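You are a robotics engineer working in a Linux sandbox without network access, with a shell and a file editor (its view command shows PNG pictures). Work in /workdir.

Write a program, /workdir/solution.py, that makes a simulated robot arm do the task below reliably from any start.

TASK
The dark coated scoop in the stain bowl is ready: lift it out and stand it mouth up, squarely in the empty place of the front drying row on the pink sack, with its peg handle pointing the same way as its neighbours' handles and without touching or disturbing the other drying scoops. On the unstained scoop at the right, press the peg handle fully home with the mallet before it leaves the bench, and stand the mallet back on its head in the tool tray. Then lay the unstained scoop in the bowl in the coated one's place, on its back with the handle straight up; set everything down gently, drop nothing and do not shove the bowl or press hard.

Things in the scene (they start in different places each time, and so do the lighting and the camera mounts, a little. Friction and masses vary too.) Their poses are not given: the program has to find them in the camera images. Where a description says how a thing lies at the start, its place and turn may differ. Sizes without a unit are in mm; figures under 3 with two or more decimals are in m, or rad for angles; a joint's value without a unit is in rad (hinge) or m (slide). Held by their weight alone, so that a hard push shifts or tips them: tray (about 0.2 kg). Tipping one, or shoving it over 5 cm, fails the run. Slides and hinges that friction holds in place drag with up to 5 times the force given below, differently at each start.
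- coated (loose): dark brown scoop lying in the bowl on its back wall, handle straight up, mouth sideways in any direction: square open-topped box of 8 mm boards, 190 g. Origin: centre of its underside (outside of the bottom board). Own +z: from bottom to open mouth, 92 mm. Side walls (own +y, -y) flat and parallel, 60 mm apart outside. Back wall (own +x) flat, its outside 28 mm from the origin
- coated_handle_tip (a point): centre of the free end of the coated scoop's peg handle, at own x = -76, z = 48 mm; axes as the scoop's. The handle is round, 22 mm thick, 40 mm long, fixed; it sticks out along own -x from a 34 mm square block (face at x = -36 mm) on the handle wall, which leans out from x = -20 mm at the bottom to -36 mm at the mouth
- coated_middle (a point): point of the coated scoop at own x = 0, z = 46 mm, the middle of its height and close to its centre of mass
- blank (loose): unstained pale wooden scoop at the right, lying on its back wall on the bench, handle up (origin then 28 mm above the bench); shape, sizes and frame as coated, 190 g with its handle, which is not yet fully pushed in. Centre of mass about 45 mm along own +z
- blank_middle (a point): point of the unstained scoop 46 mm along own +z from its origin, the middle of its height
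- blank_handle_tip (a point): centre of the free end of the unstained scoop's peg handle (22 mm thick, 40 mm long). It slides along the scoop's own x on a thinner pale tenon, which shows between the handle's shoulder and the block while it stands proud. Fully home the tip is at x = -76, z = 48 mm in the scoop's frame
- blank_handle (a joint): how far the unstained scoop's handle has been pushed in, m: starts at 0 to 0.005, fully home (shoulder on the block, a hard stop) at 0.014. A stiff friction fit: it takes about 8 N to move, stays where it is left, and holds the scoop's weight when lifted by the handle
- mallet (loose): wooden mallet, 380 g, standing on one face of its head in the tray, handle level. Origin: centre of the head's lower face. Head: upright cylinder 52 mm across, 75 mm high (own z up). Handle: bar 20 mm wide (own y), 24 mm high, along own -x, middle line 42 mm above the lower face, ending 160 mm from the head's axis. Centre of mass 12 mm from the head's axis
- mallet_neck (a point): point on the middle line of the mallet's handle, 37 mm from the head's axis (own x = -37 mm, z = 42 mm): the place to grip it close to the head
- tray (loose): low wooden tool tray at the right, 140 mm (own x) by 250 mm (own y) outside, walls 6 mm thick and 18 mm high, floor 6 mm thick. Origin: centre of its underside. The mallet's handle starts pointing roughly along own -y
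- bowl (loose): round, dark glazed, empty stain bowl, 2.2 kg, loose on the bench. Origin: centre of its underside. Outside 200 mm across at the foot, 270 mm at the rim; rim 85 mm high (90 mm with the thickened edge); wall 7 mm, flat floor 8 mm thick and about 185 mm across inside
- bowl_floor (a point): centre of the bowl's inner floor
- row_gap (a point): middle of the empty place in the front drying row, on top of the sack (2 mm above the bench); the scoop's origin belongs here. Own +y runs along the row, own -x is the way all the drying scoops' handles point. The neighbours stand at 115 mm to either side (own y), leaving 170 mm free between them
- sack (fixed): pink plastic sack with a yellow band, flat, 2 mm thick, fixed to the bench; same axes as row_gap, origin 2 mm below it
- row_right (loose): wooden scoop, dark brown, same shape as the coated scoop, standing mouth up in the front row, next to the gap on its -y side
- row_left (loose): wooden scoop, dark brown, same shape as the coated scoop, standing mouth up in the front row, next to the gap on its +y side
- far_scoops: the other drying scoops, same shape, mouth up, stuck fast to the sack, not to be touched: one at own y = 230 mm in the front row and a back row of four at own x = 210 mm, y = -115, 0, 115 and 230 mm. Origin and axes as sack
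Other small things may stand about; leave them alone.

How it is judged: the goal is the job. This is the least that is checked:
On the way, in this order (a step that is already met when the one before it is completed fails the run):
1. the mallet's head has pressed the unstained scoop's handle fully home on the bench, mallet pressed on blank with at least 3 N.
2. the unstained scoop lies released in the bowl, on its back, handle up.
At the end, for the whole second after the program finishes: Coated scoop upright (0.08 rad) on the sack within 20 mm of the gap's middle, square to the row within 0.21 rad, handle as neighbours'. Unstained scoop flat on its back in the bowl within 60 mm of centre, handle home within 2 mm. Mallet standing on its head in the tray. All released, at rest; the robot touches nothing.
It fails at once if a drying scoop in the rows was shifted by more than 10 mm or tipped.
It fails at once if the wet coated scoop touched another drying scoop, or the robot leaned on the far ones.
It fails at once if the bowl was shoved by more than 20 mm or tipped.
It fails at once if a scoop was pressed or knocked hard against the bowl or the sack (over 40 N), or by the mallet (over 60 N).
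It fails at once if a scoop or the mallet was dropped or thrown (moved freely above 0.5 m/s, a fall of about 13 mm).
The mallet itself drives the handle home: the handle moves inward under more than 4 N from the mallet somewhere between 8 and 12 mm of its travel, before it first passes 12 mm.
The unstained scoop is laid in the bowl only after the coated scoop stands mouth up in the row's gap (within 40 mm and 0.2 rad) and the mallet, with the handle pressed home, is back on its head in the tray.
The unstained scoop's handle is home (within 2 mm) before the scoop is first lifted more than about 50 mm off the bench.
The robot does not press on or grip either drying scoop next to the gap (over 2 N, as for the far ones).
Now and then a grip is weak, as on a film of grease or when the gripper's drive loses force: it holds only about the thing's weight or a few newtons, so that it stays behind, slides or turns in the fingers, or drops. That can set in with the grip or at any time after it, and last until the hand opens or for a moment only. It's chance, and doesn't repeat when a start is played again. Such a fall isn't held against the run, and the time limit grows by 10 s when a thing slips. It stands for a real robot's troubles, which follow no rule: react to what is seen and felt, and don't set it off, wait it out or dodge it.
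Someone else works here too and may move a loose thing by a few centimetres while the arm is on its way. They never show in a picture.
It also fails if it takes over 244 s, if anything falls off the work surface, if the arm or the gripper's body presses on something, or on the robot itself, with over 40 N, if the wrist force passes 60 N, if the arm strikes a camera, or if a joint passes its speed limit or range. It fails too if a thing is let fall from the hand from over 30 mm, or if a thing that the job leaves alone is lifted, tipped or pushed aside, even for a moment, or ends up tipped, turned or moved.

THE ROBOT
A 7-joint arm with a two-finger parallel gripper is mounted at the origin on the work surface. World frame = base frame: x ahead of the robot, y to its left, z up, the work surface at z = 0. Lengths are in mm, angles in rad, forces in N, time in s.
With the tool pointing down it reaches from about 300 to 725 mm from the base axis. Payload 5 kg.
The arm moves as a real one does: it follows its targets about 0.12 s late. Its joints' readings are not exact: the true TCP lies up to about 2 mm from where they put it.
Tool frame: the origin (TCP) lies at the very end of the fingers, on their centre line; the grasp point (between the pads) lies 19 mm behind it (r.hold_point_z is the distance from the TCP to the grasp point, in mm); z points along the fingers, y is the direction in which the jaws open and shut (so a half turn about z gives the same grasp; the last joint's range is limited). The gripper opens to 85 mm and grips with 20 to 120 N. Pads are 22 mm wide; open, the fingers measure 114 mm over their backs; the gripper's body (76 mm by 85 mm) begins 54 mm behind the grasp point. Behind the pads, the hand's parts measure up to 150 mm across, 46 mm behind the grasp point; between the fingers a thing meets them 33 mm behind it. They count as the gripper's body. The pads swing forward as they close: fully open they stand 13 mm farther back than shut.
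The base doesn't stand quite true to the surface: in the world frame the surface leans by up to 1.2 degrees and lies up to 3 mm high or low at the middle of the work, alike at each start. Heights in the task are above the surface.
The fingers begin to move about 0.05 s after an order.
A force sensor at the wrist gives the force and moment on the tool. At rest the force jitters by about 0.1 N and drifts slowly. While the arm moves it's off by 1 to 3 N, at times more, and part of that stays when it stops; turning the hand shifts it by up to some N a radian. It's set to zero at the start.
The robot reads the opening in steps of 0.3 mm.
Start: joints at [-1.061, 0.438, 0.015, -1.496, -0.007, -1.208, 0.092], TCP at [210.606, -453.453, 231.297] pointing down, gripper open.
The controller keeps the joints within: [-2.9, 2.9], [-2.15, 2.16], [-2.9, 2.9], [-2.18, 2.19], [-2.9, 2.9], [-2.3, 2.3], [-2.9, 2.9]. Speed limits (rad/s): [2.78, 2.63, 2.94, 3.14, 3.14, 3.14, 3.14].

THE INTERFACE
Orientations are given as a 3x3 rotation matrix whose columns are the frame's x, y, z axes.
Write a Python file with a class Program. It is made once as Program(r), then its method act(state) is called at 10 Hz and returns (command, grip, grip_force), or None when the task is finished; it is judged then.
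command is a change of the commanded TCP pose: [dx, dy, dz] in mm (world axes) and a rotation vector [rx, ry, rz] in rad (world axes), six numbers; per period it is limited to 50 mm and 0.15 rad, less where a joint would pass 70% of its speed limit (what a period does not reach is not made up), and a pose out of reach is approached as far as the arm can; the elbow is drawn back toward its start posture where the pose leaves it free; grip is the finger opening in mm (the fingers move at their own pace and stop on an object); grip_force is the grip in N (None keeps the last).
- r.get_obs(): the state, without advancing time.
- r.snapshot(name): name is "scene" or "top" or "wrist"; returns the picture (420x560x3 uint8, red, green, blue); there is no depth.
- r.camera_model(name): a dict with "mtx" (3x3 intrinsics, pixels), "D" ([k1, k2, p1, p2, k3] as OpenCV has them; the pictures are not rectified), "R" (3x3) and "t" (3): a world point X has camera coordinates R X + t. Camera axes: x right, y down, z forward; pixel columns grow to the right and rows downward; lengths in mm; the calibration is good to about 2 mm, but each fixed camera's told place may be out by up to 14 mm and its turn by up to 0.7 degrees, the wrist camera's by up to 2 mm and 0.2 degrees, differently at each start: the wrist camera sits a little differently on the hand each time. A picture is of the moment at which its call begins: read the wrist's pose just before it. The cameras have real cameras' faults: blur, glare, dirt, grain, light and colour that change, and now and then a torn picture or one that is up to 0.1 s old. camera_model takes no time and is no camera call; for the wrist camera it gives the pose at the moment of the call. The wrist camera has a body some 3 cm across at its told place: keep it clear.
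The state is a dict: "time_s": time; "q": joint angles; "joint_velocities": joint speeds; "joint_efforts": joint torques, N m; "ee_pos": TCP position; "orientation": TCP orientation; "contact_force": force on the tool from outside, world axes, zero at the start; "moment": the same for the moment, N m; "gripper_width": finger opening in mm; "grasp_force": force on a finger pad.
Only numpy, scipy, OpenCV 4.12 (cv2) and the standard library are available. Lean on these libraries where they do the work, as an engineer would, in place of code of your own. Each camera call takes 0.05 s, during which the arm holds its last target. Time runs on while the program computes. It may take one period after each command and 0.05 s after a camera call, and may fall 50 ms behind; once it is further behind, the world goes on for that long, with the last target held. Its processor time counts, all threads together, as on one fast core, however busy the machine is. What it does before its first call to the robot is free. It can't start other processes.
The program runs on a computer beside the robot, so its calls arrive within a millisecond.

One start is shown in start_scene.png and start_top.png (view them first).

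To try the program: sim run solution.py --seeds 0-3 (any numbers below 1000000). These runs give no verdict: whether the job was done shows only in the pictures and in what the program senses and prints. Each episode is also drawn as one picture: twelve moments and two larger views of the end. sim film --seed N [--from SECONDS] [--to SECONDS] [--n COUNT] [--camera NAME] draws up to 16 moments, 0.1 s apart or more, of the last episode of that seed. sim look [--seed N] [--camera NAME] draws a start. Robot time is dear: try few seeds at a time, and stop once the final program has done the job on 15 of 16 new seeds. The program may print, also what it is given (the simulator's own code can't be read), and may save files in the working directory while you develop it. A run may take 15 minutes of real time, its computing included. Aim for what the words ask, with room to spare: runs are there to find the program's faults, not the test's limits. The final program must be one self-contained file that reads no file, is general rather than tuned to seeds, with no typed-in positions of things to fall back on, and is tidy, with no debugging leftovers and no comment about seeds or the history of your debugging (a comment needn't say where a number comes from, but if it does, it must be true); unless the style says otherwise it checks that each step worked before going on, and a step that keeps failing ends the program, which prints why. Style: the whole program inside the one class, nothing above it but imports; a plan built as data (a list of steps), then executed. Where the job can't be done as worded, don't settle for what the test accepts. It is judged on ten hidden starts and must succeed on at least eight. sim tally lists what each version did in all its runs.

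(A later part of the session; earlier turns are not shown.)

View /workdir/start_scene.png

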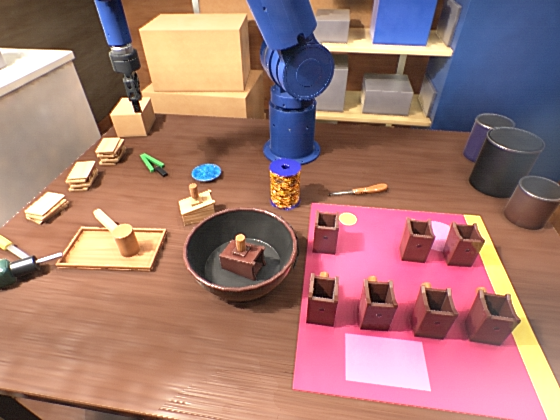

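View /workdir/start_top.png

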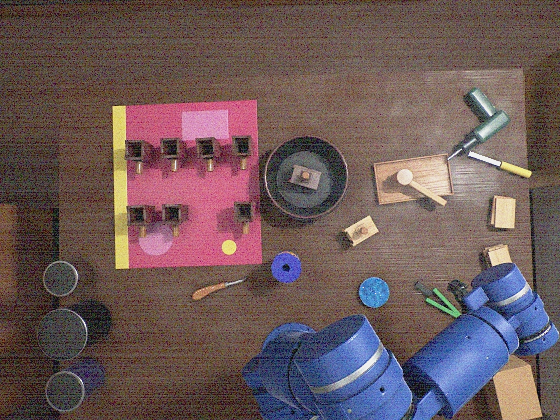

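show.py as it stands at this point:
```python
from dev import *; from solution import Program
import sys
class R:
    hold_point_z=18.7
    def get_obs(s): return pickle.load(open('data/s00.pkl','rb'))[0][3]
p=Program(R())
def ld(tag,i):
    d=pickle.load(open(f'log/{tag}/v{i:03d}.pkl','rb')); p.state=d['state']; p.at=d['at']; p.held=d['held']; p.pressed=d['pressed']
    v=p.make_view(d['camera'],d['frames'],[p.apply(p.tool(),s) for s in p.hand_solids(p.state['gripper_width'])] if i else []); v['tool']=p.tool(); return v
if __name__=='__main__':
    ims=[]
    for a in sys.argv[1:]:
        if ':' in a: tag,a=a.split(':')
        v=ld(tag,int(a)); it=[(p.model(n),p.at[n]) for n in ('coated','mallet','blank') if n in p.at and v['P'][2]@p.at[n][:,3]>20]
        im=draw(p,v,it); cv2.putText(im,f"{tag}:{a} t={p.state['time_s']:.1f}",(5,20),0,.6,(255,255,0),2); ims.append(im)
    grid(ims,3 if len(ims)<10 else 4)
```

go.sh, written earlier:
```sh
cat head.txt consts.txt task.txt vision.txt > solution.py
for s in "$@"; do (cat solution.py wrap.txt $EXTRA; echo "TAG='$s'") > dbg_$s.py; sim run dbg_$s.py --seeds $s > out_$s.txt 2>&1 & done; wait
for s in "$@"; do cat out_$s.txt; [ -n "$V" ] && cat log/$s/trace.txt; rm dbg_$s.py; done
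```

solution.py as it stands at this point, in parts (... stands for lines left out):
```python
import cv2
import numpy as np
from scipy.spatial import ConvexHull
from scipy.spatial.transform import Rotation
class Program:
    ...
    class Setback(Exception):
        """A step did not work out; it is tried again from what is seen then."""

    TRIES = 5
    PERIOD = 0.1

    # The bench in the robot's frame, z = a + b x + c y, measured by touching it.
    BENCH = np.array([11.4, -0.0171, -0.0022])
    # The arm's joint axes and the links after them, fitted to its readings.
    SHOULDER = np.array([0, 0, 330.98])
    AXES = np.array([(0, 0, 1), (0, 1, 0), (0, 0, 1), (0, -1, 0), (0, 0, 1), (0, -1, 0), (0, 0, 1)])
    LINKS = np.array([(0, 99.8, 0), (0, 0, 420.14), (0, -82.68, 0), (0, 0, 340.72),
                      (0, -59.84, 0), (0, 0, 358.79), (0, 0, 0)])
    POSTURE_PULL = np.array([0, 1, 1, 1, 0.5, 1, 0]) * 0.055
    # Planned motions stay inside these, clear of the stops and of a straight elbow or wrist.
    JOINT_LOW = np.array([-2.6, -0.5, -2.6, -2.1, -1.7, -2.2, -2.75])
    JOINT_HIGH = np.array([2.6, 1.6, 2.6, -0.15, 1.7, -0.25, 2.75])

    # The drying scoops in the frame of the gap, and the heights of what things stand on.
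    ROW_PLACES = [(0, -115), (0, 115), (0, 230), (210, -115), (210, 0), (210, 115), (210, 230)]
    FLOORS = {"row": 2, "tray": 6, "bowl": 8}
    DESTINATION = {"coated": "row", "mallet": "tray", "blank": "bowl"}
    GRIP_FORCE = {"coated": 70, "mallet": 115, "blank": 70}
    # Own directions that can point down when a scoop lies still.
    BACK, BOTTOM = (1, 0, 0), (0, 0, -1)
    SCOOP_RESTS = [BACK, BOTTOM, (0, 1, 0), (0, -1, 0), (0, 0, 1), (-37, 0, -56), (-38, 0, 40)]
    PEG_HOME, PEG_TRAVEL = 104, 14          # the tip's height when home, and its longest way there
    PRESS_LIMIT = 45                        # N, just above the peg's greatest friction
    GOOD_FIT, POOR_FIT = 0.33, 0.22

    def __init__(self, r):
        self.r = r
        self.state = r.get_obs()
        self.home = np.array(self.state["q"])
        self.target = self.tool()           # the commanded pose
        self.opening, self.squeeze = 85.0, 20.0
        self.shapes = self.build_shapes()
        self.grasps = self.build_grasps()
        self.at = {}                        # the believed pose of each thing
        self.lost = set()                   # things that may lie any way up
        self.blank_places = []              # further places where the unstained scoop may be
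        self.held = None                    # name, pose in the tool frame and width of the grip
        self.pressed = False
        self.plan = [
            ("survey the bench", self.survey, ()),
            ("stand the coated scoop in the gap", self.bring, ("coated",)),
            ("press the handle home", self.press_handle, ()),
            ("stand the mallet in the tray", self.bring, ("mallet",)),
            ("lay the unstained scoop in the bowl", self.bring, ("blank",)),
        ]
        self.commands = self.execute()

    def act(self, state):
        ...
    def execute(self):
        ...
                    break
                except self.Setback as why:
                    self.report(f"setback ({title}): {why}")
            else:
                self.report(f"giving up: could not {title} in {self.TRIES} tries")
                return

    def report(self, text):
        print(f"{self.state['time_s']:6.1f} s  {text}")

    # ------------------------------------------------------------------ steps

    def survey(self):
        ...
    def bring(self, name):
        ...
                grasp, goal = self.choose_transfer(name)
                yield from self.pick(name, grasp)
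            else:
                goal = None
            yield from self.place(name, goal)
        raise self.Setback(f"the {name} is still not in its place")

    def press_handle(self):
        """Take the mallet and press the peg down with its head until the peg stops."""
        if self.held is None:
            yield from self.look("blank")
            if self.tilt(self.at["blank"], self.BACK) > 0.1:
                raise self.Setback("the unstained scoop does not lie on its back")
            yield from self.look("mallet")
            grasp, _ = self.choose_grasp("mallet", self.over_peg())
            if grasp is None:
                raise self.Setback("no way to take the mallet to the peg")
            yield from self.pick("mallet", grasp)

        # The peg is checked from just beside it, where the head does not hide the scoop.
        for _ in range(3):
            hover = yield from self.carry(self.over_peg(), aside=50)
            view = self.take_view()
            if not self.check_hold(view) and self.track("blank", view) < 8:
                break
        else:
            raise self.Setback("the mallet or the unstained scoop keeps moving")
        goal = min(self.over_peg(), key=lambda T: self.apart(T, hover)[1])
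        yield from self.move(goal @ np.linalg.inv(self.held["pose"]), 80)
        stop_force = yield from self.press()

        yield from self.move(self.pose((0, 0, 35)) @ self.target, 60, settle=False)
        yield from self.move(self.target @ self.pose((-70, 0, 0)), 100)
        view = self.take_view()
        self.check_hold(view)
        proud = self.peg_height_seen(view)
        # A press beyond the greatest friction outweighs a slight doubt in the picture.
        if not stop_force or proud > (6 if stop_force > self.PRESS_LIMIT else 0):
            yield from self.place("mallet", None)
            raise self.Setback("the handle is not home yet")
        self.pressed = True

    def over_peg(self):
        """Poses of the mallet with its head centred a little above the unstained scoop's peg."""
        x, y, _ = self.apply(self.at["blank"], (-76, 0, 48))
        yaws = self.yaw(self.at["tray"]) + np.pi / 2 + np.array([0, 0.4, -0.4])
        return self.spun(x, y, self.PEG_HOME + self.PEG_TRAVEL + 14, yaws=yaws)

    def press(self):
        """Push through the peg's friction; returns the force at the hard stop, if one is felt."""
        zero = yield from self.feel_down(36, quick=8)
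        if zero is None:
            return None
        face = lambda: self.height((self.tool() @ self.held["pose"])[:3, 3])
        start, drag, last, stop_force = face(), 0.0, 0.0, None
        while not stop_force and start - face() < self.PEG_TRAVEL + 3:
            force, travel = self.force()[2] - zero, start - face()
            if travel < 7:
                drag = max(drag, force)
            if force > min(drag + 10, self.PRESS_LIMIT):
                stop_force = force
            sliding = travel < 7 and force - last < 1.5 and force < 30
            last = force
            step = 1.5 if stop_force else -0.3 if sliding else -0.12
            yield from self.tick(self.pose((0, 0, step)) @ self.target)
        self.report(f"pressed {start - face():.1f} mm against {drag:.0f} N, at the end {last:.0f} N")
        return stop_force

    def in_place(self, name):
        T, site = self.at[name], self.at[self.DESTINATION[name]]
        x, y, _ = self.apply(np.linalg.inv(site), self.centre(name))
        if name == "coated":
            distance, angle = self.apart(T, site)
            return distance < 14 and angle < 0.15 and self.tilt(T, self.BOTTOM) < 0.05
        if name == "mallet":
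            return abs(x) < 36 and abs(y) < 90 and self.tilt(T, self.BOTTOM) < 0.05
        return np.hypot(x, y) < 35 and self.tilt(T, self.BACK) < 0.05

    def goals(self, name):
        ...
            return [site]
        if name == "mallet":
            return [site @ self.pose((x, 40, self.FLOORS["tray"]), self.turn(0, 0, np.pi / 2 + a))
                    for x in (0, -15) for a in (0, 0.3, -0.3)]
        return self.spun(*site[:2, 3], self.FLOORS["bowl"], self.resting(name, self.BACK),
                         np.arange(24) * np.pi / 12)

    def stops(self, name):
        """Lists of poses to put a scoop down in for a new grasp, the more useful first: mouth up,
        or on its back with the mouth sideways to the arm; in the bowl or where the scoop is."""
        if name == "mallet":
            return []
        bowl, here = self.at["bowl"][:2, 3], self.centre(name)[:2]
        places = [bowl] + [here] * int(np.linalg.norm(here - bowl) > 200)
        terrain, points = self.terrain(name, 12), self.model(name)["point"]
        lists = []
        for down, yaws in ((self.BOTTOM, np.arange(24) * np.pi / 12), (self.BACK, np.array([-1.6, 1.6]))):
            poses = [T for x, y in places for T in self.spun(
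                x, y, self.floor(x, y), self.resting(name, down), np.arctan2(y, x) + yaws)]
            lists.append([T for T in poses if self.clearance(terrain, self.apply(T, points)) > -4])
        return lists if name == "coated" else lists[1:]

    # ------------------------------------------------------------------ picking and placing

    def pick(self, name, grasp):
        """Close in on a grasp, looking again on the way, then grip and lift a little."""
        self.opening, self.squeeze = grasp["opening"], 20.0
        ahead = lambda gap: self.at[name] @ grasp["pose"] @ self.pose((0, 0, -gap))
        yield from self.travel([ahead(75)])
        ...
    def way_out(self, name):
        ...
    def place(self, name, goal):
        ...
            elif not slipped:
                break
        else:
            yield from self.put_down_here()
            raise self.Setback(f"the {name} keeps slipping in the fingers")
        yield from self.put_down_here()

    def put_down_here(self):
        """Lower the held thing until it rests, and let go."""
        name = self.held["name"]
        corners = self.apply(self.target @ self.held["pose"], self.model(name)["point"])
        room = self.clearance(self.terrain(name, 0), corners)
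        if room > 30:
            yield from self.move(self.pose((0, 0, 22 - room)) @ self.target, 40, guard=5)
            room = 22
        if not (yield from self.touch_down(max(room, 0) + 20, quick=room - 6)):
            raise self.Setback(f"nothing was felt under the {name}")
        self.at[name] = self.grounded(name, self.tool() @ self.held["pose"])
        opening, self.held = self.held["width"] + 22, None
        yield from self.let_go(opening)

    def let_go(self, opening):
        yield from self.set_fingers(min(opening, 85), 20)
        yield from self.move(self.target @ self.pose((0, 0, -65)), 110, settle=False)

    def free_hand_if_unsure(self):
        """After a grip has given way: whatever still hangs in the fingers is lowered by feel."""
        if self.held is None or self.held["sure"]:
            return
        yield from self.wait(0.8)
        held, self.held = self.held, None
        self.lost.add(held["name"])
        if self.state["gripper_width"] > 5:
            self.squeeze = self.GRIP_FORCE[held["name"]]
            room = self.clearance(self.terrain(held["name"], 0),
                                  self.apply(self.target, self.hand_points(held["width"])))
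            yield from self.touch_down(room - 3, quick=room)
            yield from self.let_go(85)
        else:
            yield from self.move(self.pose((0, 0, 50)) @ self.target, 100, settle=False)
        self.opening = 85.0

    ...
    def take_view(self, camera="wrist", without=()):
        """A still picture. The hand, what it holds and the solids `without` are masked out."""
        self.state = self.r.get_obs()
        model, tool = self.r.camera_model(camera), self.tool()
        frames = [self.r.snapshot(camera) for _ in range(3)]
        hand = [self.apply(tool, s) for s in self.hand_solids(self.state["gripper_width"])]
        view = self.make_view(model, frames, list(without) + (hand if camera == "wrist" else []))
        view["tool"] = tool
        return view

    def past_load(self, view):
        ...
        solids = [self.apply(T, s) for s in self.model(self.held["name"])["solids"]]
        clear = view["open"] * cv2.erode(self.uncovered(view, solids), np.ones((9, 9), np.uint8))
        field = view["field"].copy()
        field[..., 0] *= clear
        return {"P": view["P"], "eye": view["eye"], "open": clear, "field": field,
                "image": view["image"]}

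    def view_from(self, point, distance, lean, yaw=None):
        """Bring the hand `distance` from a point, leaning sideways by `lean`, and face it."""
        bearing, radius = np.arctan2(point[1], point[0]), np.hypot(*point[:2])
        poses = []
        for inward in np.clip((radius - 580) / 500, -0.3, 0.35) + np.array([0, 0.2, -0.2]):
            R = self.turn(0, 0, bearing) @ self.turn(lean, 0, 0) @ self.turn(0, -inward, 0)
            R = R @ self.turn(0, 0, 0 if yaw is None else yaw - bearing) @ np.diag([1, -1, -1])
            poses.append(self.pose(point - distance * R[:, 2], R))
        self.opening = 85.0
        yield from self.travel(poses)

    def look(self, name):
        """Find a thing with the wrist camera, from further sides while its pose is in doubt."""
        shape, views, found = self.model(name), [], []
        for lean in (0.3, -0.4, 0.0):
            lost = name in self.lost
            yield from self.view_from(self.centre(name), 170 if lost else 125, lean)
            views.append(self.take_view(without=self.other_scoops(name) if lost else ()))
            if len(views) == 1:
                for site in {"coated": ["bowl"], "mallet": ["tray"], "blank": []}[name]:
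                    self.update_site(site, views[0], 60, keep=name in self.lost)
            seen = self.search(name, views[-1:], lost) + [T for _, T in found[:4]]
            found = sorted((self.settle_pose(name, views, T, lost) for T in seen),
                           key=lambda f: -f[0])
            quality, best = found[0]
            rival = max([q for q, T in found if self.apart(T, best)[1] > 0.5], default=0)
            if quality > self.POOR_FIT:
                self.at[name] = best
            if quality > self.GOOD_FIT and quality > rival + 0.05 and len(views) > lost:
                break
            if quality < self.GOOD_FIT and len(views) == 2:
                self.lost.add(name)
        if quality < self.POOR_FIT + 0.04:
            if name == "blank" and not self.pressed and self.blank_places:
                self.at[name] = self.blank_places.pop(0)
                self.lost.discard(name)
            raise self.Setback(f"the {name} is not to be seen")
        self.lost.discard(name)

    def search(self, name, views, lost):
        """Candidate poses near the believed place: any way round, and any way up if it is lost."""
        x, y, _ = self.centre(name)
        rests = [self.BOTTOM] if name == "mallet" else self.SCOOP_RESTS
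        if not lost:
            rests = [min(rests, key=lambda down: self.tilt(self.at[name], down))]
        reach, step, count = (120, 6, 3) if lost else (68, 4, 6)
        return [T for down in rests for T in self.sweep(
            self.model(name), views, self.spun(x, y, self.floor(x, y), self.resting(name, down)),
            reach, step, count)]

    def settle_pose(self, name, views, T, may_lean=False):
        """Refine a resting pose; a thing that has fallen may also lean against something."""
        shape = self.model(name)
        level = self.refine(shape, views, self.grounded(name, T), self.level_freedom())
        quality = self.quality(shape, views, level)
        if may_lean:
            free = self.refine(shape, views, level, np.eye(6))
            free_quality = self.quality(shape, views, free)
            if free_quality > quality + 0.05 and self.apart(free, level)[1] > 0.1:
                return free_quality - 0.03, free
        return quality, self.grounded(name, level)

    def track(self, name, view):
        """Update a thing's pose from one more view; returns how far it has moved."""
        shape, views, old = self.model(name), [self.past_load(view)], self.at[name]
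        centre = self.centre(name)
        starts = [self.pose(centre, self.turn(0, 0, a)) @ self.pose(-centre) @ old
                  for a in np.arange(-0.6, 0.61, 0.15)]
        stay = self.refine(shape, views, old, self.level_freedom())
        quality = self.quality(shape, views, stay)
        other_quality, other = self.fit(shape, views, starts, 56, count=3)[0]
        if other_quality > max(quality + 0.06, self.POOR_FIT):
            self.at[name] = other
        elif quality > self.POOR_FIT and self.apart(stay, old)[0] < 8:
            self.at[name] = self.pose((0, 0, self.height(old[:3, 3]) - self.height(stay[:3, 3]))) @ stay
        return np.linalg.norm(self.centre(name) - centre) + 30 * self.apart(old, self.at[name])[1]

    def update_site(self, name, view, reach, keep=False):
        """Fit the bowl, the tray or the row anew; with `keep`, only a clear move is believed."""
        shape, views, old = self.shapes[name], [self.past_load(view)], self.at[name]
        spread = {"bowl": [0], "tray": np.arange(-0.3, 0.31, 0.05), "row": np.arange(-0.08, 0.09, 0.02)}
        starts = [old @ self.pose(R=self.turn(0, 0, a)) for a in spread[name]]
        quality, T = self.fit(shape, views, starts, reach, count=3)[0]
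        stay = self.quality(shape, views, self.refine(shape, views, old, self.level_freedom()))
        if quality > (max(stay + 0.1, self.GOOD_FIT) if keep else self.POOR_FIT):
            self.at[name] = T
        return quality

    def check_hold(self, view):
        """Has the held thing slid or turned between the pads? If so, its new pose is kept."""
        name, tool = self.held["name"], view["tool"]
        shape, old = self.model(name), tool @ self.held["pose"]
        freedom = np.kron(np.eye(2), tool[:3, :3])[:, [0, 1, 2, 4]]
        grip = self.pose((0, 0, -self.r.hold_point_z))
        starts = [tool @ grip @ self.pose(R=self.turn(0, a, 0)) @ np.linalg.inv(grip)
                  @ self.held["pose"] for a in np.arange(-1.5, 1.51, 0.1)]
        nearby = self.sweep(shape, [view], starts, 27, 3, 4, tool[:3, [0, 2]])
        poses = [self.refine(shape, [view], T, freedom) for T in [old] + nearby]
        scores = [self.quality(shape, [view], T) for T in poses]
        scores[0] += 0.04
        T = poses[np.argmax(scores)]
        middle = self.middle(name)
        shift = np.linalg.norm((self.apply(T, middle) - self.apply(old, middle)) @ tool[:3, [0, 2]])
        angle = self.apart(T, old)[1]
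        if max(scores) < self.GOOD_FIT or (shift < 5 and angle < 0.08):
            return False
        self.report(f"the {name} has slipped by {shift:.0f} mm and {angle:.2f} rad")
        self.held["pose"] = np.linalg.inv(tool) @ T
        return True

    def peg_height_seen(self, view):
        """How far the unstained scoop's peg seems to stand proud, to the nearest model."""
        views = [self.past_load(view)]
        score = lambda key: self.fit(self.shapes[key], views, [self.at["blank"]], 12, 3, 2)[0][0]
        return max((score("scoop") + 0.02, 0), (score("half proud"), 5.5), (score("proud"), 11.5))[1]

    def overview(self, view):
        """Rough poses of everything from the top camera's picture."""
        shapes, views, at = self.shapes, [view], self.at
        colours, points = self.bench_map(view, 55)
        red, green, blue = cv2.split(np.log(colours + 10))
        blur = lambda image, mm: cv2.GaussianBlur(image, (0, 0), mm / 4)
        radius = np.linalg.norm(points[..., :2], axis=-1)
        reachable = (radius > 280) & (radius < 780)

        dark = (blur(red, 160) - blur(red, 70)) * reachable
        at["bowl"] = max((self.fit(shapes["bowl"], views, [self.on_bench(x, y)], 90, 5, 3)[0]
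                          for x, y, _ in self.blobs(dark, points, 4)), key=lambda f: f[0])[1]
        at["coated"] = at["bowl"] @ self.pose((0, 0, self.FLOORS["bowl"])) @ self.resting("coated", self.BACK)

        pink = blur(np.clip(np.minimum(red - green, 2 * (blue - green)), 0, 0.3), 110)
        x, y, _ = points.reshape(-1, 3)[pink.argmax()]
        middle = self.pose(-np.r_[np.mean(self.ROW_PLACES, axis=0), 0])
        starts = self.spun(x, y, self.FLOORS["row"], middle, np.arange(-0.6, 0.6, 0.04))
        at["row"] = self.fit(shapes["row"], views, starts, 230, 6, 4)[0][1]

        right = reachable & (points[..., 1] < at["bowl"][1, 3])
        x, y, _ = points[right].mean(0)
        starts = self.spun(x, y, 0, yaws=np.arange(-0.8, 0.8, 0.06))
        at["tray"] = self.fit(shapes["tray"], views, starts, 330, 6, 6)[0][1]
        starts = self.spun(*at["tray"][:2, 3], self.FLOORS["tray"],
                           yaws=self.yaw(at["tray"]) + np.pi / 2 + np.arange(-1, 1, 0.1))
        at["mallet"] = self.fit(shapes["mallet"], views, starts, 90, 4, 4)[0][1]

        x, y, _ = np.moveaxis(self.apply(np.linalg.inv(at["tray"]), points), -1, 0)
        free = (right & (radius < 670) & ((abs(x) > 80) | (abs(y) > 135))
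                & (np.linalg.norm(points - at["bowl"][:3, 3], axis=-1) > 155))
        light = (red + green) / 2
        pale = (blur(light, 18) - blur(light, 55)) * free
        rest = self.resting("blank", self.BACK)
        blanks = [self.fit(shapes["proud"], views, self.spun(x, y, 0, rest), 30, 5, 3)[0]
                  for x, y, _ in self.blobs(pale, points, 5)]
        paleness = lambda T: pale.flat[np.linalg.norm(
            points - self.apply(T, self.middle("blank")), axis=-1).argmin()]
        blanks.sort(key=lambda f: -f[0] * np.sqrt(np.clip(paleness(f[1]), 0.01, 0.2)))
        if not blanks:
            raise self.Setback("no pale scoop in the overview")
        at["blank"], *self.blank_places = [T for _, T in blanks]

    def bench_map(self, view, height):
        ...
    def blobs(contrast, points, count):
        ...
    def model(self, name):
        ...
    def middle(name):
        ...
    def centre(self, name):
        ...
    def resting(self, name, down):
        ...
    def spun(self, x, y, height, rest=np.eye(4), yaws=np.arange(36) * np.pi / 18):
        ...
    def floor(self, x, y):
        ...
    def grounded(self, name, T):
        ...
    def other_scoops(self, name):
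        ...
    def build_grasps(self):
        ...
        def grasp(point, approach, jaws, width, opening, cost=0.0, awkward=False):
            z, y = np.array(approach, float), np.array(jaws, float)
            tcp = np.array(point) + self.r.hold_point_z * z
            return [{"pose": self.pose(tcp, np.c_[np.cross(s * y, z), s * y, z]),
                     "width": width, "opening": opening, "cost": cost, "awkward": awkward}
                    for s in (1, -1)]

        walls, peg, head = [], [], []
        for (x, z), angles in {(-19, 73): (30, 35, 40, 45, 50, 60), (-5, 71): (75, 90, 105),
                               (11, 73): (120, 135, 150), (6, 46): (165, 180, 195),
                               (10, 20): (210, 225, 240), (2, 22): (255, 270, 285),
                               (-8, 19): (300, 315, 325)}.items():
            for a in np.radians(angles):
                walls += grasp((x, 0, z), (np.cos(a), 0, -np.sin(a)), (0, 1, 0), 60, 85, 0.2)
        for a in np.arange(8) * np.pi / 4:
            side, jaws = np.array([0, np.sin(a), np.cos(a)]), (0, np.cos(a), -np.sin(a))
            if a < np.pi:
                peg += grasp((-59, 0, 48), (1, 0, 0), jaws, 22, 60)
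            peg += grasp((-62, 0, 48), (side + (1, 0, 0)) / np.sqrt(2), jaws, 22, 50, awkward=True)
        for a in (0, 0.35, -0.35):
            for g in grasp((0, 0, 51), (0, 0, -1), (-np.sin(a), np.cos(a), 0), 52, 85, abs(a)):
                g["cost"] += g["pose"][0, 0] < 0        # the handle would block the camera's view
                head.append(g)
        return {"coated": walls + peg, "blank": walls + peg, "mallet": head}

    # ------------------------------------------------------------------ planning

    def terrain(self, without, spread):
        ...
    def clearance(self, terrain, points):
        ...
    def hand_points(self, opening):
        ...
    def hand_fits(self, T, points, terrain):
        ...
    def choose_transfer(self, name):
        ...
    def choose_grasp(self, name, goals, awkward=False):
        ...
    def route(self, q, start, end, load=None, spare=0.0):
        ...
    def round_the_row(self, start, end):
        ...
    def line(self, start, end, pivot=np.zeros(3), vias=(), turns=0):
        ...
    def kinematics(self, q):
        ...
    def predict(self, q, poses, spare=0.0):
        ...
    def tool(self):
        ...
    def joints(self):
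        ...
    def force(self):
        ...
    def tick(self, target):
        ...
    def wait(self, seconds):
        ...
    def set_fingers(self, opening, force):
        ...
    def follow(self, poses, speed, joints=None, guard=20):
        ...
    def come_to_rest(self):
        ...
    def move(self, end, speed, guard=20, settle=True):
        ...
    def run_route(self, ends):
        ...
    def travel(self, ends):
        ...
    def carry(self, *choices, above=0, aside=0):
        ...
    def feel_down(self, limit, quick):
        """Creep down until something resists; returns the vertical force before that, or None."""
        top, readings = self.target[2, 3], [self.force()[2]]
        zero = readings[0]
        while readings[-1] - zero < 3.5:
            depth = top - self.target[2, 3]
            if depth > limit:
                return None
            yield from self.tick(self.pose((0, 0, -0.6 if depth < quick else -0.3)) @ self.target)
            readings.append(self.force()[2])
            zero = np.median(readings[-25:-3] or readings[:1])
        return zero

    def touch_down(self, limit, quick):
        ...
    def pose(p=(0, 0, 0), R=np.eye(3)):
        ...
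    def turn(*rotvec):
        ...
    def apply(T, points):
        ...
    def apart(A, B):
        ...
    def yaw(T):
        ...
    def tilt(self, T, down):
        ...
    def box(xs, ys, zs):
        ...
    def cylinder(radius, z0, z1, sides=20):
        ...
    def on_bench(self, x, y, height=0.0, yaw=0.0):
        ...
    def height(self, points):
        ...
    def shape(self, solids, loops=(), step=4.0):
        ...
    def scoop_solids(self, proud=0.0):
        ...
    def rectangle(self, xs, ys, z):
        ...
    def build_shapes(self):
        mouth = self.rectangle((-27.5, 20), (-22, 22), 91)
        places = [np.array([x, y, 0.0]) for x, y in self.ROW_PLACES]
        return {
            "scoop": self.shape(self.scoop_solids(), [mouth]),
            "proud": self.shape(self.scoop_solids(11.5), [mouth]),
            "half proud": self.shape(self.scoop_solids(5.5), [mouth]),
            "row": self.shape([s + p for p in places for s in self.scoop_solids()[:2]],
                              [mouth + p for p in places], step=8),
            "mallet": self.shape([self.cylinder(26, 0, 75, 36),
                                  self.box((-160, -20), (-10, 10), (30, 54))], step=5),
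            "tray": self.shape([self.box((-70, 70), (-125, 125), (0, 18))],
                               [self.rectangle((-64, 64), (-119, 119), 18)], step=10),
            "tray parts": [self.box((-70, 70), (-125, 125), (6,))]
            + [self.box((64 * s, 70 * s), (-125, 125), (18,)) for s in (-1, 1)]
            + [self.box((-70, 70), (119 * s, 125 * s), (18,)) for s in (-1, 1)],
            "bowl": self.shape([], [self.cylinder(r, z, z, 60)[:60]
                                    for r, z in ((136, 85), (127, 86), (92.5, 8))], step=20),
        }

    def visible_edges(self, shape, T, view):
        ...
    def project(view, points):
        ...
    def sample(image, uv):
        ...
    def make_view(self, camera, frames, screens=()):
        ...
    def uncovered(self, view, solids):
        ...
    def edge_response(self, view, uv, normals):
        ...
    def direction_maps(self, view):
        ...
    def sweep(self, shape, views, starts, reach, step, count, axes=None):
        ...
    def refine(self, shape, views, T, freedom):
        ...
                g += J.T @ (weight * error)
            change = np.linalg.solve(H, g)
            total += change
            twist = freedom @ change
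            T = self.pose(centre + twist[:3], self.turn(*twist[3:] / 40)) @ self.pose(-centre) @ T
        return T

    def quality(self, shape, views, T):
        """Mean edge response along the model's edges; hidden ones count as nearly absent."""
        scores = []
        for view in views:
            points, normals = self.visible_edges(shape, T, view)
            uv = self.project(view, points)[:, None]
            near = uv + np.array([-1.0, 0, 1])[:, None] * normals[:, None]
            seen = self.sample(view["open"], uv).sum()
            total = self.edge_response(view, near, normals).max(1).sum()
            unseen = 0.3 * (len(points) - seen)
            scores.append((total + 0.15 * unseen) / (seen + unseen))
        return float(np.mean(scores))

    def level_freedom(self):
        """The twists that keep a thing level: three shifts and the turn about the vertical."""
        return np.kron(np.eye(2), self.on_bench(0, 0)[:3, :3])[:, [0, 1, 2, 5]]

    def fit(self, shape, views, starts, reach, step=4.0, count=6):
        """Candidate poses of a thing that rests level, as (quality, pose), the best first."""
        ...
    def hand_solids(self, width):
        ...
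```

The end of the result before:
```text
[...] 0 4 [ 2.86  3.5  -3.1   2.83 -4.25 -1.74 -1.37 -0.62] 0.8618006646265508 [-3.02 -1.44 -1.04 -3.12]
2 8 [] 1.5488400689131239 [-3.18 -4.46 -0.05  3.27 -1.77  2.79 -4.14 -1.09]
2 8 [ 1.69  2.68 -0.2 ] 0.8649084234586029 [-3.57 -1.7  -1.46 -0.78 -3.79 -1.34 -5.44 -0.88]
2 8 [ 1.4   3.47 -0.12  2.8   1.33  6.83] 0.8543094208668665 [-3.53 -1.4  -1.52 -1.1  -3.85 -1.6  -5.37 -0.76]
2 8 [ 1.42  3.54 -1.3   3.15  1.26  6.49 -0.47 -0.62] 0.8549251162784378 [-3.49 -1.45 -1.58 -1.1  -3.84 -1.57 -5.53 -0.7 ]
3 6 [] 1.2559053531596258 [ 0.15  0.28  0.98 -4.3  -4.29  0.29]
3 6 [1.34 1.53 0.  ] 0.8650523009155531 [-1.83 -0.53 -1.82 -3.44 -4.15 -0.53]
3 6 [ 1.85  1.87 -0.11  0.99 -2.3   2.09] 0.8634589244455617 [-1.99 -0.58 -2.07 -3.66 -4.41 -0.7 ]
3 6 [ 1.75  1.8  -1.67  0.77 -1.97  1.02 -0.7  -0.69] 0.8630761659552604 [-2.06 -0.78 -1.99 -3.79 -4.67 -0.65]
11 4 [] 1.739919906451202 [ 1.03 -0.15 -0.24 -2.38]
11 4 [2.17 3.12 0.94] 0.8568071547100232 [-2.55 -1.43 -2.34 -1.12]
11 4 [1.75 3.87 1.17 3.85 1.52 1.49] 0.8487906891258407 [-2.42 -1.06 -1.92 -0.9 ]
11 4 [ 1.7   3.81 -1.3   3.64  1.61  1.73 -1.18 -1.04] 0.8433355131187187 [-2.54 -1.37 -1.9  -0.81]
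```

```bash
cd /workdir; python3 - <<'E'
s=open('task.txt').read()
s=s.replace('''        frames = [self.r.snapshot(camera) for _ in range(3)]
        hand = [self.apply(tool, s) for s in self.hand_solids(self.state["gripper_width"])]
        view = self.make_view(model, frames, list(without) + (hand if camera == "wrist" else []))
''','''        frames = [self.r.snapshot(camera) for _ in range(3)]
        screens = list(without)
        if camera == "wrist":
            model = dict(model, t=model["t"] + self.WRIST_CAMERA_SHIFT)
            screens += [self.apply(tool, s) for s in self.hand_solids(self.state["gripper_width"])]
        view = self.make_view(model, frames, screens)
''')
a=s.index("        scores = [self.quality(shape, [view], T) for T in poses]"); b=s.index("        middle = self.middle(name)")
s=s[:a]+'''        # Summed evidence, so that a pose that hides most of the thing cannot win by a few edges.
        totals, seen, _ = np.array([self.evidence(shape, view, T) for T in poses]).T
        scores = (totals - 0.2 * seen) / np.maximum(seen, seen[0] + 1)
        scores[1:] -= [0.03 + 0.08 * self.apart(T, old)[1] for T in poses[1:]]
        T = poses[scores.argmax()]
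'''+s[b:]
s=s.replace("if max(scores) < self.GOOD_FIT or (shift","if scores.max() < 0.08 or (shift")
open('task.txt','w').write(s)
v=open('vision.txt').read()
a=v.index("    def quality("); b=v.index("    def level_freedom(")
v=v[:a]+'''    def evidence(self, shape, view, T):
        """Summed edge response along the model, and the numbers of open and of masked samples."""
        points, normals = self.visible_edges(shape, T, view)
        uv = self.project(view, points)[:, None]
        near = uv + np.array([-1.0, 0, 1])[:, None] * normals[:, None]
        seen = self.sample(view["open"], uv).sum()
        return self.edge_response(view, near, normals).max(1).sum(), seen, len(points) - seen

    def quality(self, shape, views, T):
        """Mean edge response along the model; masked samples count a little against it."""
        totals, seen, masked = np.array([self.evidence(shape, view, T) for view in views]).T
        return float(np.mean((totals + 0.045 * masked) / (seen + 0.3 * masked)))

'''+v[b:]
open('vision.txt','w').write(v)
c=open('consts.txt').read()
c=c.replace("    # The arm's joint axes","    # The wrist camera's mean offset from its told place, fitted to views from several sides.\n    WRIST_CAMERA_SHIFT = np.array([1.7, 2.6, 1.0])\n    # The arm's joint axes")
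open('consts.txt','w').write(c)
E
cat head.txt consts.txt task.txt vision.txt > solution.py; mkdir -p old; cp -r log old/A
cat > t7.py <<'E'
from show import *
import re,show
def ld2(tag,i):
    d=pickle.load(open(f'old/A/{tag}/v{i:03d}.pkl','rb')); p.state=d['state']; p.at=d['at']; p.held=d['held']; p.pressed=d['pressed']
    v=p.make_view(dict(d['camera'],t=d['camera']['t']+p.WRIST_CAMERA_SHIFT),d['frames'],[p.apply(p.tool(),s) for s in p.hand_solids(p.state['gripper_width'])]); v['tool']=p.tool(); return v
B=[]
for tag in (0,2,3,11):
    for l in open(f'old/A/{tag}/trace.txt'):
        m=re.search(r'\[(\d+)\] (look|hold|site) ?(\w*)',l)
        if not m: continue
        i=int(m[1]); v=ld2(tag,i)
        if m[2]=='hold':
            n=p.held['name']; sh=p.model(n); old=v['tool']@p.held['pose']; T=p.refine(sh,[v],old,np.kron(np.eye(2),v['tool'][:3,:3])[:,[0,1,2,4]])
            print(tag,i,n,(p.apply(T,p.middle(n))-p.apply(old,p.middle(n)))@v['tool'][:3,:3],round(p.apart(T,old)[1],2),round(p.quality(sh,[v],T),2),p.check_hold(v))
        elif m[2]=='look' and m[3]=='blank':
            T=max((p.settle_pose('blank',[v],T) for T in p.search('blank',[v],False)),key=lambda f:f[0])[1]
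            print('   BLANK',tag,i,p.pressed,[round(p.fit(p.shapes[k],[v],[T],6,3,1)[0][0],2) for k in ('scoop','half proud','proud')])
        elif m[2]=='look' and m[3]=='mallet' or (tag,i)==(11,14):
            print('   MALLET',tag,i,np.array(sorted([p.settle_pose('mallet',[v],T)[0] for T in p.search('mallet',[v],False)])[::-1]))
        elif m[3]=='bowl' and np.linalg.norm(p.tool()[:2,3]-p.at['bowl'][:2,3])<120: B.append((p.past_load(v),p.fit(p.shapes['bowl'],[v],[p.at['bowl']],40)[0][1]))
for z in (8,86):
    print([(r,round(np.mean([p.quality(sh,[v],T) for v,T in B]),2)) for r in (np.arange(88,98) if z==8 else np.arange(122,140)).tolist() for sh in [p.shape([],[p.cylinder(r,z,z,60)[:60]],20)]])
E
OMP_NUM_THREADS=1 python3 t7.py
```

```text
  16.7 s  the coated has slipped by 6 mm and 0.02 rad
0 5 coated [ 0.84 -0.7   4.06] 0.01 0.4 True
0 6 coated [ 0.74 -0.36  2.06] 0.01 0.38 False
0 10 coated [ 3.09  0.17 -2.03] 0.01 0.38 False
0 11 coated [ 2.82  0.45 -1.12] 0.01 0.39 False
   BLANK 0 13 False [0.43, 0.44, 0.49]
   MALLET 0 14 [0.59 0.38 0.33 0.3  0.22 0.19]
0 17 mallet [ 3.47 -0.15  1.24] 0.01 0.28 False
  69.2 s  the mallet has slipped by 10 mm and 0.05 rad
0 18 mallet [ 4.98 -0.12  2.91] 0.06 0.39 True
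  80.9 s  the mallet has slipped by 10 mm and 0.05 rad
0 19 mallet [ 4.96 -0.12  2.55] 0.06 0.37 True
  92.0 s  the mallet has slipped by 9 mm and 0.04 rad
0 20 mallet [ 5.12 -0.14  2.08] 0.06 0.38 True
 102.4 s  the mallet has slipped by 10 mm and 0.05 rad
0 21 mallet [ 5.15 -0.03  2.  ] 0.06 0.37 True
 113.2 s  the mallet has slipped by 10 mm and 0.05 rad
0 22 mallet [ 5.06 -0.1   2.33] 0.06 0.37 True
2 5 coated [ 2.77 -0.48  1.33] 0.0 0.47 False
2 6 coated [ 2.83 -0.01  1.82] 0.02 0.5 False
2 10 coated [ 2.03 -0.46  2.02] 0.01 0.51 False
  39.9 s  the coated has slipped by 6 mm and 0.09 rad
2 11 coated [ 1.34  1.26 -3.91] 0.0 0.24 True
2 12 coated [ 3.07 -1.05 -1.86] 0.04 0.36 False
2 16 coated [ 2.57 -0.05  0.99] 0.0 0.48 False
2 17 coated [ 3.37 -0.   -0.06] 0.01 0.38 False
   BLANK 2 19 False [0.5, 0.49, 0.54]
   MALLET 2 20 [0.53 0.34 0.32 0.29 0.28 0.27]
2 23 mallet [3.94 0.06 0.62] 0.01 0.34 False
2 24 mallet [ 3.45 -0.27  0.51] 0.01 0.4 False
2 25 mallet [ 1.45 -0.7  -2.05] 0.03 0.45 False
 111.2 s  the mallet has slipped by 15 mm and 0.01 rad
2 26 mallet [ 1.25 -0.02 -1.85] 0.03 0.28 True
   BLANK 2 27 False [0.48, 0.54, 0.49]
   MALLET 2 29 [0.56 0.37 0.31 0.22 0.22 0.21]
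2 32 mallet [ 3.22 -0.44  1.47] 0.02 0.32 False
2 33 mallet [3.81 0.01 1.25] 0.01 0.45 False
2 34 mallet [ 3.68 -0.14  1.63] 0.01 0.47 False
 155.1 s  the mallet has slipped by 8 mm and 0.04 rad
2 35 mallet [ 3.68  0.26 -0.57] 0.0 0.28 True
   MALLET 2 36 [0.39 0.35 0.35 0.34 0.33 0.24]
   BLANK 2 37 True [0.54, 0.49, 0.47]
2 40 blank [ 2.91 -0.78  0.56] 0.01 0.45 False
2 41 blank [ 3.06 -0.68  0.45] 0.01 0.46 False
   BLANK 2 42 True [0.6, 0.56, 0.53]
3 5 coated [ 1.44 -0.19  0.11] 0.04 0.28 False
3 6 coated [ 3.9  -0.38  0.21] 0.01 0.54 False
3 10 coated [ 2.4  -0.45  0.71] 0.01 0.44 False
3 11 coated [ 2.59 -0.13  0.22] 0.0 0.49 False
   BLANK 3 13 False [0.47, 0.48, 0.54]
   MALLET 3 14 [0.67 0.44 0.32 0.31 0.31 0.29]
3 17 mallet [2.52 0.29 2.89] 0.01 0.37 False
   BLANK 3 18 False [0.48, 0.49, 0.55]
   MALLET 3 19 [0.69 0.36 0.31 0.31 0.28 0.24]
3 22 mallet [2.04 0.49 3.12] 0.01 0.36 False
3 23 mallet [2.94 0.18 1.55] 0.02 0.43 False
3 24 mallet [2.62 0.43 2.22] 0.02 0.45 False
3 25 mallet [2.38 0.44 2.15] 0.01 0.37 False
   MALLET 3 27 [0.61 0.36 0.35 0.34 0.33 0.32]
   BLANK 3 28 True [0.55, 0.49, 0.48]
3 31 blank [ 3.06 -0.4  -1.71] 0.0 0.6 False
3 32 blank [ 3.19 -0.32 -2.04] 0.0 0.61 False
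   BLANK 3 33 True [0.58, 0.52, 0.51]
11 5 coated [1.74 0.29 0.93] 0.04 0.33 False
11 6 coated [2.78 0.67 1.09] 0.0 0.53 False
11 10 coated [2.56 0.12 1.19] 0.0 0.47 False
11 11 coated [2.68 0.23 0.88] 0.0 0.5 False
   BLANK 11 13 False [0.45, 0.46, 0.51]
   MALLET 11 14 [0.42 0.41 0.36 0.35 0.34 0.24]
   MALLET 11 16 [0.41 0.35 0.33 0.31 0.28 0.26]
11 19 mallet [2.77 0.27 2.34] 0.01 0.44 False
11 20 mallet [ 2.62 -0.27  3.29] 0.0 0.33 False
11 21 mallet [2.73 0.22 2.62] 0.0 0.4 False
11 22 mallet [2.41 0.49 2.98] 0.01 0.39 False
   MALLET 11 23 [0.38 0.36 0.36 0.32 0.28 0.25]
   BLANK 11 24 True [0.51, 0.45, 0.44]
11 27 blank [ 2.62 -0.15  1.34] 0.01 0.44 False
11 28 blank [2.62 0.1  1.57] 0.01 0.5 False
   BLANK 11 29 True [0.54, 0.5, 0.48]
[(88, np.float64(0.05)), (89, np.float64(0.05)), (90, np.float64(0.06)), (91, np.float64(0.12)), (92, np.float64(0.23)), (93, np.float64(0.35)), (94, np.float64(0.43)), (95, np.float64(0.46)), (96, np.float64(0.47)), (97, np.float64(0.42))]
[(122, np.float64(0.11)), (123, np.float64(0.15)), (124, np.float64(0.18)), (125, np.float64(0.22)), (126, np.float64(0.28)), (127, np.float64(0.32)), (128, np.float64(0.32)), (129, np.float64(0.31)), (130, np.float64(0.31)), (131, np.float64(0.31)), (132, np.float64(0.34)), (133, np.float64(0.35)), (134, np.float64(0.35)), (135, np.float64(0.34)), (136, np.float64(0.34)), (137, np.float64(0.31)), (138, np.float64(0.26)), (139, np.float64(0.2))]
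```

```bash
cd /workdir; python3 - <<'E'
c=open('consts.txt').read()
a=c.index("        self.plan = ["); b=c.index("    def report(")
c=c[:a]+'''        self.press_force = 0.0              # at which the last press ended
        # Title, action, its arguments, and how many steps to go back after a setback.
        self.plan = [
            ("survey the bench", self.survey, (), 0),
            ("stand the coated scoop in the gap", self.bring, ("coated",), 0),
            ("press the handle with the mallet", self.press_handle, (), 0),
            ("stand the mallet in the tray", self.bring, ("mallet",), 0),
            ("see that the handle is home", self.check_handle, (), 2),
            ("lay the unstained scoop in the bowl", self.bring, ("blank",), 0),
        ]
        self.commands = self.execute()

    def act(self, state):
        self.state = state
        return next(self.commands, None)

    def execute(self):
        index, setbacks = 0, [0] * len(self.plan)
        while index < len(self.plan):
            title, action, arguments, back = self.plan[index]
            try:
                yield from self.recover_hand()
                yield from action(*arguments)
                self.report(f"done: {title}")
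                index += 1
            except self.Setback as why:
                setbacks[index] += 1
                if setbacks[index] == self.TRIES:
                    self.report(f"giving up, could not {title}: {why}")
                    return
                self.report(f"setback ({title}): {why}")
                index -= back

'''+c[b:]
c=c.replace("TRIES = 5","TRIES = 6")
c=c.replace('''    # Own directions that can point down when a scoop lies still.''','''    # Own directions that can point down when a thing lies still.''')
c=c.replace("    PEG_HOME,","    MALLET_RESTS = [BOTTOM, (-0.1, 1, 0), (-0.1, -1, 0)]\n    PEG_HOME,")
open('consts.txt','w').write(c)

s=open('task.txt').read()
def between(s,a,b,new):
    i=s.index(a); j=s.index(b,i); return s[:i]+new+s[j:]
s=between(s,"    def press_handle(","    def over_peg(",'''    def press_handle(self):
        """Take the mallet and press the peg down with its head until the peg stops."""
        if self.held:
            yield from self.place("mallet", None)
        yield from self.look("blank")
        if self.tilt(self.at["blank"], self.BACK) > 0.1:
            raise self.Setback("the unstained scoop does not lie on its back")
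        yield from self.look("mallet")
        if self.tilt(self.at["mallet"], self.BOTTOM) > 0.05:
            yield from self.bring("mallet")
        grasp, _ = self.choose_grasp("mallet", self.over_peg())
        if grasp is None:
            raise self.Setback("no way to take the mallet to the peg")
        yield from self.pick("mallet", grasp)

        # The scoop is checked from just beside it, where the head does not hide it.
        for _ in range(3):
            hover = yield from self.carry(self.over_peg(), aside=50)
            view = self.take_view()
            if self.state["grasp_force"] < 0.85 * self.squeeze:
                raise self.Setback("the grip on the mallet is too weak to press with")
            if not self.check_hold(view) and self.track("blank", view) < 10:
                break
        else:
            raise self.Setback("the mallet or the unstained scoop keeps moving")
        goal = min(self.over_peg(), key=lambda T: self.apart(T, hover)[1])
        yield from self.move(goal @ np.linalg.inv(self.held["pose"]), 80)
        self.press_force = yield from self.press()
        yield from self.move(self.pose((0, 0, 30)) @ self.target, 60)
        self.check_hold(self.take_view())
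        if not self.press_force:
            raise self.Setback("the mallet met no hard stop")

    def check_handle(self):
        """Compare a slanting view of the peg with models of it at home and standing proud."""
        view = yield from self.look("blank")
        score = lambda key: self.fit(self.shapes[key], [view], [self.at["blank"]], 6, 3, 1)[0][0]
        # A press beyond the peg's greatest friction outweighs a slight doubt in the picture.
        benefit = 0.04 if self.press_force > self.PRESS_LIMIT else 0.005
        if max(score("half proud"), score("proud")) > score("scoop") + benefit:
            raise self.Setback("it still stands proud")
        self.pressed = True

''')
s=between(s,"    def press(self","    def in_place(",'''    def press(self):
        """Push through the peg's friction; returns the force at the hard stop, or 0 without one."""
        zero = yield from self.feel_down(36, 8)
        if zero is None:
            return 0.0
        face = lambda: self.height(self.at["mallet"][:3, 3])
        heights, forces, drags = [face()], [0.0], []
        while heights[0] - heights[-1] < self.PEG_TRAVEL + 3:
            heights.append(face())
            forces.append(self.force()[2] - zero)
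            travel, rising = heights[0] - heights[-1], forces[-1] - forces[-2] > 1.5
            if heights[-2] - heights[-1] > 0.15 and not rising:
                drags.append(forces[-1])
            drag = np.percentile(drags, 80) if len(drags) > 5 else self.PRESS_LIMIT
            if forces[-1] > min(drag + 10, self.PRESS_LIMIT):
                yield from self.tick(self.pose((0, 0, 1.5)) @ self.target)
                self.report(f"the peg went in {travel:.1f} mm and stopped at {forces[-1]:.0f} N")
                return forces[-1]
            step = 0.12 if rising or forces[-1] > 30 else 0.3 if travel < 8 else 0.2
            yield from self.tick(self.pose((0, 0, -step)) @ self.target)
        return 0.0

''')
s=between(s,"    def stops(","    # ------------------------------------------------------------------ picking",'''    def stops(self, name):
        """Lists of poses to put a thing down in for a new grasp, the more useful list first:
        upright, or on its back with the mouth sideways to the arm."""
        upright = (self.BOTTOM, np.arange(24) * np.pi / 12)
        sideways = (self.BACK, np.array([-1.6, 1.6]))
        ways = {"coated": [upright, sideways], "mallet": [upright], "blank": [sideways]}[name]
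        vessel, here = self.at["tray" if name == "mallet" else "bowl"][:2, 3], self.centre(name)[:2]
        places = [vessel] + [here] * int(np.linalg.norm(here - vessel) > 150)
        terrain, points = self.terrain(name, 12), self.model(name)["point"]
        return [[T for x, y in places
                 for T in self.spun(x, y, self.floor(x, y), self.resting(name, down),
                                    np.arctan2(y, x) + yaws)
                 if self.clearance(terrain, self.apply(T, points)) > -4] for down, yaws in ways]

''')
s=between(s,"    def put_down_here(","    def let_go(",'''    def put_down_here(self):
        """Lower the held thing until it rests, and let go."""
        name = self.held["name"]
        terrain, points = self.terrain(name, 0), self.model(name)["point"]
        room = lambda: self.clearance(terrain, self.apply(self.target @ self.held["pose"], points))
        if room() > 30:
            yield from self.move(self.pose((0, 0, 22 - room())) @ self.target, 40, guard=5)
        # A weak grip slides without the floor being felt; the picture then tells where it is.
        for _ in range(3):
            if (yield from self.touch_down(max(room(), 0) + 8, room() - 4)):
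                break
            self.check_hold(self.take_view())
            self.lost.add(name)
            if room() < 3:
                break
        self.at[name] = self.grounded(name, self.tool() @ self.held["pose"])
        opening, self.held = self.held["width"] + 22, None
        yield from self.let_go(opening)

''')
s=s.replace("def free_hand_if_unsure(","def recover_hand(").replace("self.touch_down(room - 3, quick=room)","self.touch_down(room - 3, room)")
s=s.replace('''        self.held["pose"] = np.linalg.inv(tool) @ T
''','''        self.held["pose"] = np.linalg.inv(tool) @ T
        if angle > 0.15:
            self.lost.add(name)
''')
s=between(s,"    def view_from(","    def settle_pose(",'''    def view_from(self, point, distance, lean, yaw=None):
        """Point the hand at a place from `distance`, leaning sideways by `lean`. The camera goes
        on the side `yaw`, or else stays about where it is."""
        bearing, radius = np.arctan2(point[1], point[0]), np.hypot(*point[:2])
        twist = (self.yaw(self.target) if yaw is None else yaw) - bearing
        twist = np.clip((twist + np.pi) % (2 * np.pi) - np.pi, -1.6, 1.6)
        # The camera looks in from its side of the hand, so the hand leans the same way.
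        lean *= -1 if twist > 0 else 1
        poses = []
        for spin in (twist, 0):
            for inward in np.clip((radius - 580) / 500, -0.3, 0.35) + np.array([0, 0.2, -0.2]):
                R = (self.turn(0, 0, bearing) @ self.turn(lean, 0, 0) @ self.turn(0, -inward, 0)
                     @ self.turn(0, 0, spin) @ np.diag([1, -1, -1]))
                poses.append(self.pose(point - distance * R[:, 2], R))
        self.opening = 85.0
        yield from self.travel(poses)

    def look(self, name):
        """Find a thing with the wrist camera, from further sides while its pose is in doubt.
        Returns the first picture."""
        views, found = [], []
        for lean in (0.3, -0.45, 0.0):
            lost = name in self.lost
            yield from self.view_from(self.centre(name), 170 if lost else 125, lean)
            views.append(self.take_view(without=self.other_scoops(name) if lost else ()))
            for site in ("bowl", "tray"):
                if len(views) == 1 and np.linalg.norm(self.centre(name) - self.at[site][:3, 3]) < 120:
                    self.update_site(site, views[0], 60)
            seen = self.search(name, views[-1:], lost) + [T for _, T in found[:4]]
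            found = sorted((self.settle_pose(name, views, T, lost) for T in seen),
                           key=lambda f: -f[0])
            quality, best = found[0]
            rival = max([q for q, T in found if self.apart(T, best)[1] > 0.5], default=0)
            if quality > self.POOR_FIT:
                self.at[name] = best
            if quality > max(self.GOOD_FIT, rival + 0.05) and len(views) >= (2 if lost else 1):
                break
            if quality < self.GOOD_FIT and len(views) == 2:
                self.lost.add(name)
        if quality < self.GOOD_FIT - 0.05:
            if name == "blank" and self.blank_places:
                self.at[name] = self.blank_places.pop(0)
                self.lost.discard(name)
            raise self.Setback(f"the {name} is not to be seen")
        if name == "blank":
            self.blank_places = []
        self.lost.discard(name)
        return views[0]

    def yaw_step(self, name):
        """A turn that moves a thing's outline by no more than the edge search makes up for."""
        return np.pi / 54 if name == "mallet" else np.pi / 18

    def search(self, name, views, lost):
        """Candidate poses near the believed place: any way round, and any way up if it is lost."""
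        x, y, _ = self.centre(name)
        rests = self.MALLET_RESTS if name == "mallet" else self.SCOOP_RESTS
        if not lost:
            rests = [min(rests, key=lambda down: self.tilt(self.at[name], down))]
        reach, step, count = (120, 6, 3) if lost else (68, 4, 6)
        yaws = np.arange(0, 2 * np.pi, self.yaw_step(name))
        return [T for down in rests for T in self.sweep(
            self.model(name), views, self.spun(x, y, self.floor(x, y), self.resting(name, down), yaws),
            reach, step, count)]

''')
s=s.replace("for a in np.arange(-0.6, 0.61, 0.15)]","for a in np.arange(-0.7, 0.71, self.yaw_step(name))]")
s=between(s,"    def peg_height_seen(","    def overview(","")
s=s.replace("if quality > (max(stay + 0.1, self.GOOD_FIT) if keep else self.POOR_FIT):","if quality > (max(stay + 0.1, self.GOOD_FIT) if keep else max(stay - 0.02, self.POOR_FIT)):")
s=s.replace('''                head.append(g)
''','''                head.append(g)
        for side in (-1, 1):                            # for a mallet that has fallen over
            approach = np.array([0, -side, -1]) / np.sqrt(2)
            head += grasp((0, 4 * side, 75), approach, (1, 0, 0), 52, 75, awkward=True)
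''')
s=s.replace('''            yield from self.tick(self.pose((0, 0, -0.6 if depth < quick else -0.3)) @ self.target)
''','''            step = np.clip(0.3 + 0.08 * (quick - depth), 0.3, 0.9)
            yield from self.tick(self.pose((0, 0, -step)) @ self.target)
''').replace('"""Creep down until something resists; returns the vertical force before that, or None."""','''"""Creep down until something resists, a little faster for the first `quick` mm.
        Returns the vertical force before the touch, or None if `limit` is reached first."""''')
s=s.replace("self.touch_down(room - 3, room)","self.touch_down(room - 3, min(room, 0))") if 0 else s
open('task.txt','w').write(s)
v=open('vision.txt').read()
v=v.replace("((136, 85), (127, 86), (92.5, 8))","((135, 85), (127.5, 86), (95.5, 8))")
open('vision.txt','w').write(v)
w=open('wrap.txt').read()
w=w.replace("try: yield from super().look(name)","try: return (yield from super().look(name))")
w=between(w,"    def peg_height_seen","    def pick(",'''    def check_handle(s):
        try: yield from super().check_handle()
        finally: s.say(f"handle {s.qs[-3:]}")
''')
w=between(w,"    def check_hold","    def update_site",'''    def check_hold(s, view):
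        n=s.held['name']; sh=s.model(n); t=view['tool']; old=t@s.held['pose']; T=s.refine(sh,[view],old,np.kron(np.eye(2),t[:3,:3])[:,[0,1,2,4]])
        e=((s.apply(T,s.middle(n))-s.apply(old,s.middle(n)))@t[:3,:3]).round(1)
        d = super().check_hold(view); s.say(f"hold {d} {e} q {s.quality(sh,[view],T):.2f} w {s.state['gripper_width']:.1f} f {s.state['grasp_force']:.0f}"); return d
''')
open('wrap.txt','w').write(w)
E
sed -i "s/else \[\])/else [])/" show.py
bash go.sh 1 4 5 6
```

```text
seed 1: ran (109.9 s, 3.75 s of it while the program computed)
  peaks (forces smoothed over 0.04 s; joint_speed as a share of its limit): {'wrist_N': 36.54, 'joint_speed': 0.42}
  printed:
       5.6 s  done: survey the bench
      47.4 s  done: stand the coated scoop in the gap
      75.4 s  the peg went in 9.3 mm and stopped at 22 N
      76.4 s  done: press the handle with the mallet
      86.1 s  done: stand the mallet in the tray
      87.7 s  done: see that the handle is home
     108.4 s  done: lay the unstained scoop in the bowl
seed 1 drawn, picture: /workdir/pics/film_35_1.png
1 run
seed 4: ran (139.73 s, 5.63 s of it while the program computed)
  peaks (forces smoothed over 0.04 s; joint_speed as a share of its limit): {'wrist_N': 38.05, 'joint_speed': 0.46}
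  printed:
       6.0 s  done: survey the bench
      34.1 s  the coated has slipped by 8 mm and 0.01 rad
      39.0 s  setback (stand the coated scoop in the gap): the coated slipped as it was lifted
      79.1 s  done: stand the coated scoop in the gap
     106.1 s  the peg went in 11.7 mm and stopped at 27 N
     107.2 s  done: press the handle with the mallet
     116.7 s  done: stand the mallet in the tray
     118.6 s  done: see that the handle is home
     138.2 s  done: lay the unstained scoop in the bowl
seed 4 drawn, picture: /workdir/pics/film_33_4.png
1 run
seed 5: ran (124.42 s, 4.32 s of it while the program computed)
  peaks (forces smoothed over 0.04 s; joint_speed as a share of its limit): {'wrist_N': 26.7, 'joint_speed': 0.43}
  printed:
       5.7 s  done: survey the bench
      61.0 s  done: stand the coated scoop in the gap
      88.2 s  the peg went in 10.7 mm and stopped at 23 N
      89.3 s  done: press the handle with the mallet
      99.8 s  done: stand the mallet in the tray
     102.5 s  done: see that the handle is home
     122.8 s  done: lay the unstained scoop in the bowl
seed 5 drawn, picture: /workdir/pics/film_34_5.png
1 run
seed 6: ran (105.72 s, 4.38 s of it while the program computed)
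  peaks (forces smoothed over 0.04 s; joint_speed as a share of its limit): {'wrist_N': 36.3, 'joint_speed': 0.47}
  printed:
       6.0 s  done: survey the bench
      47.6 s  done: stand the coated scoop in the gap
      73.9 s  the peg went in 10.3 mm and stopped at 23 N
      74.9 s  done: press the handle with the mallet
      84.3 s  done: stand the mallet in the tray
      86.2 s  done: see that the handle is home
     104.2 s  done: lay the unstained scoop in the bowl
seed 6 drawn, picture: /workdir/pics/film_36_6.png
1 run
```

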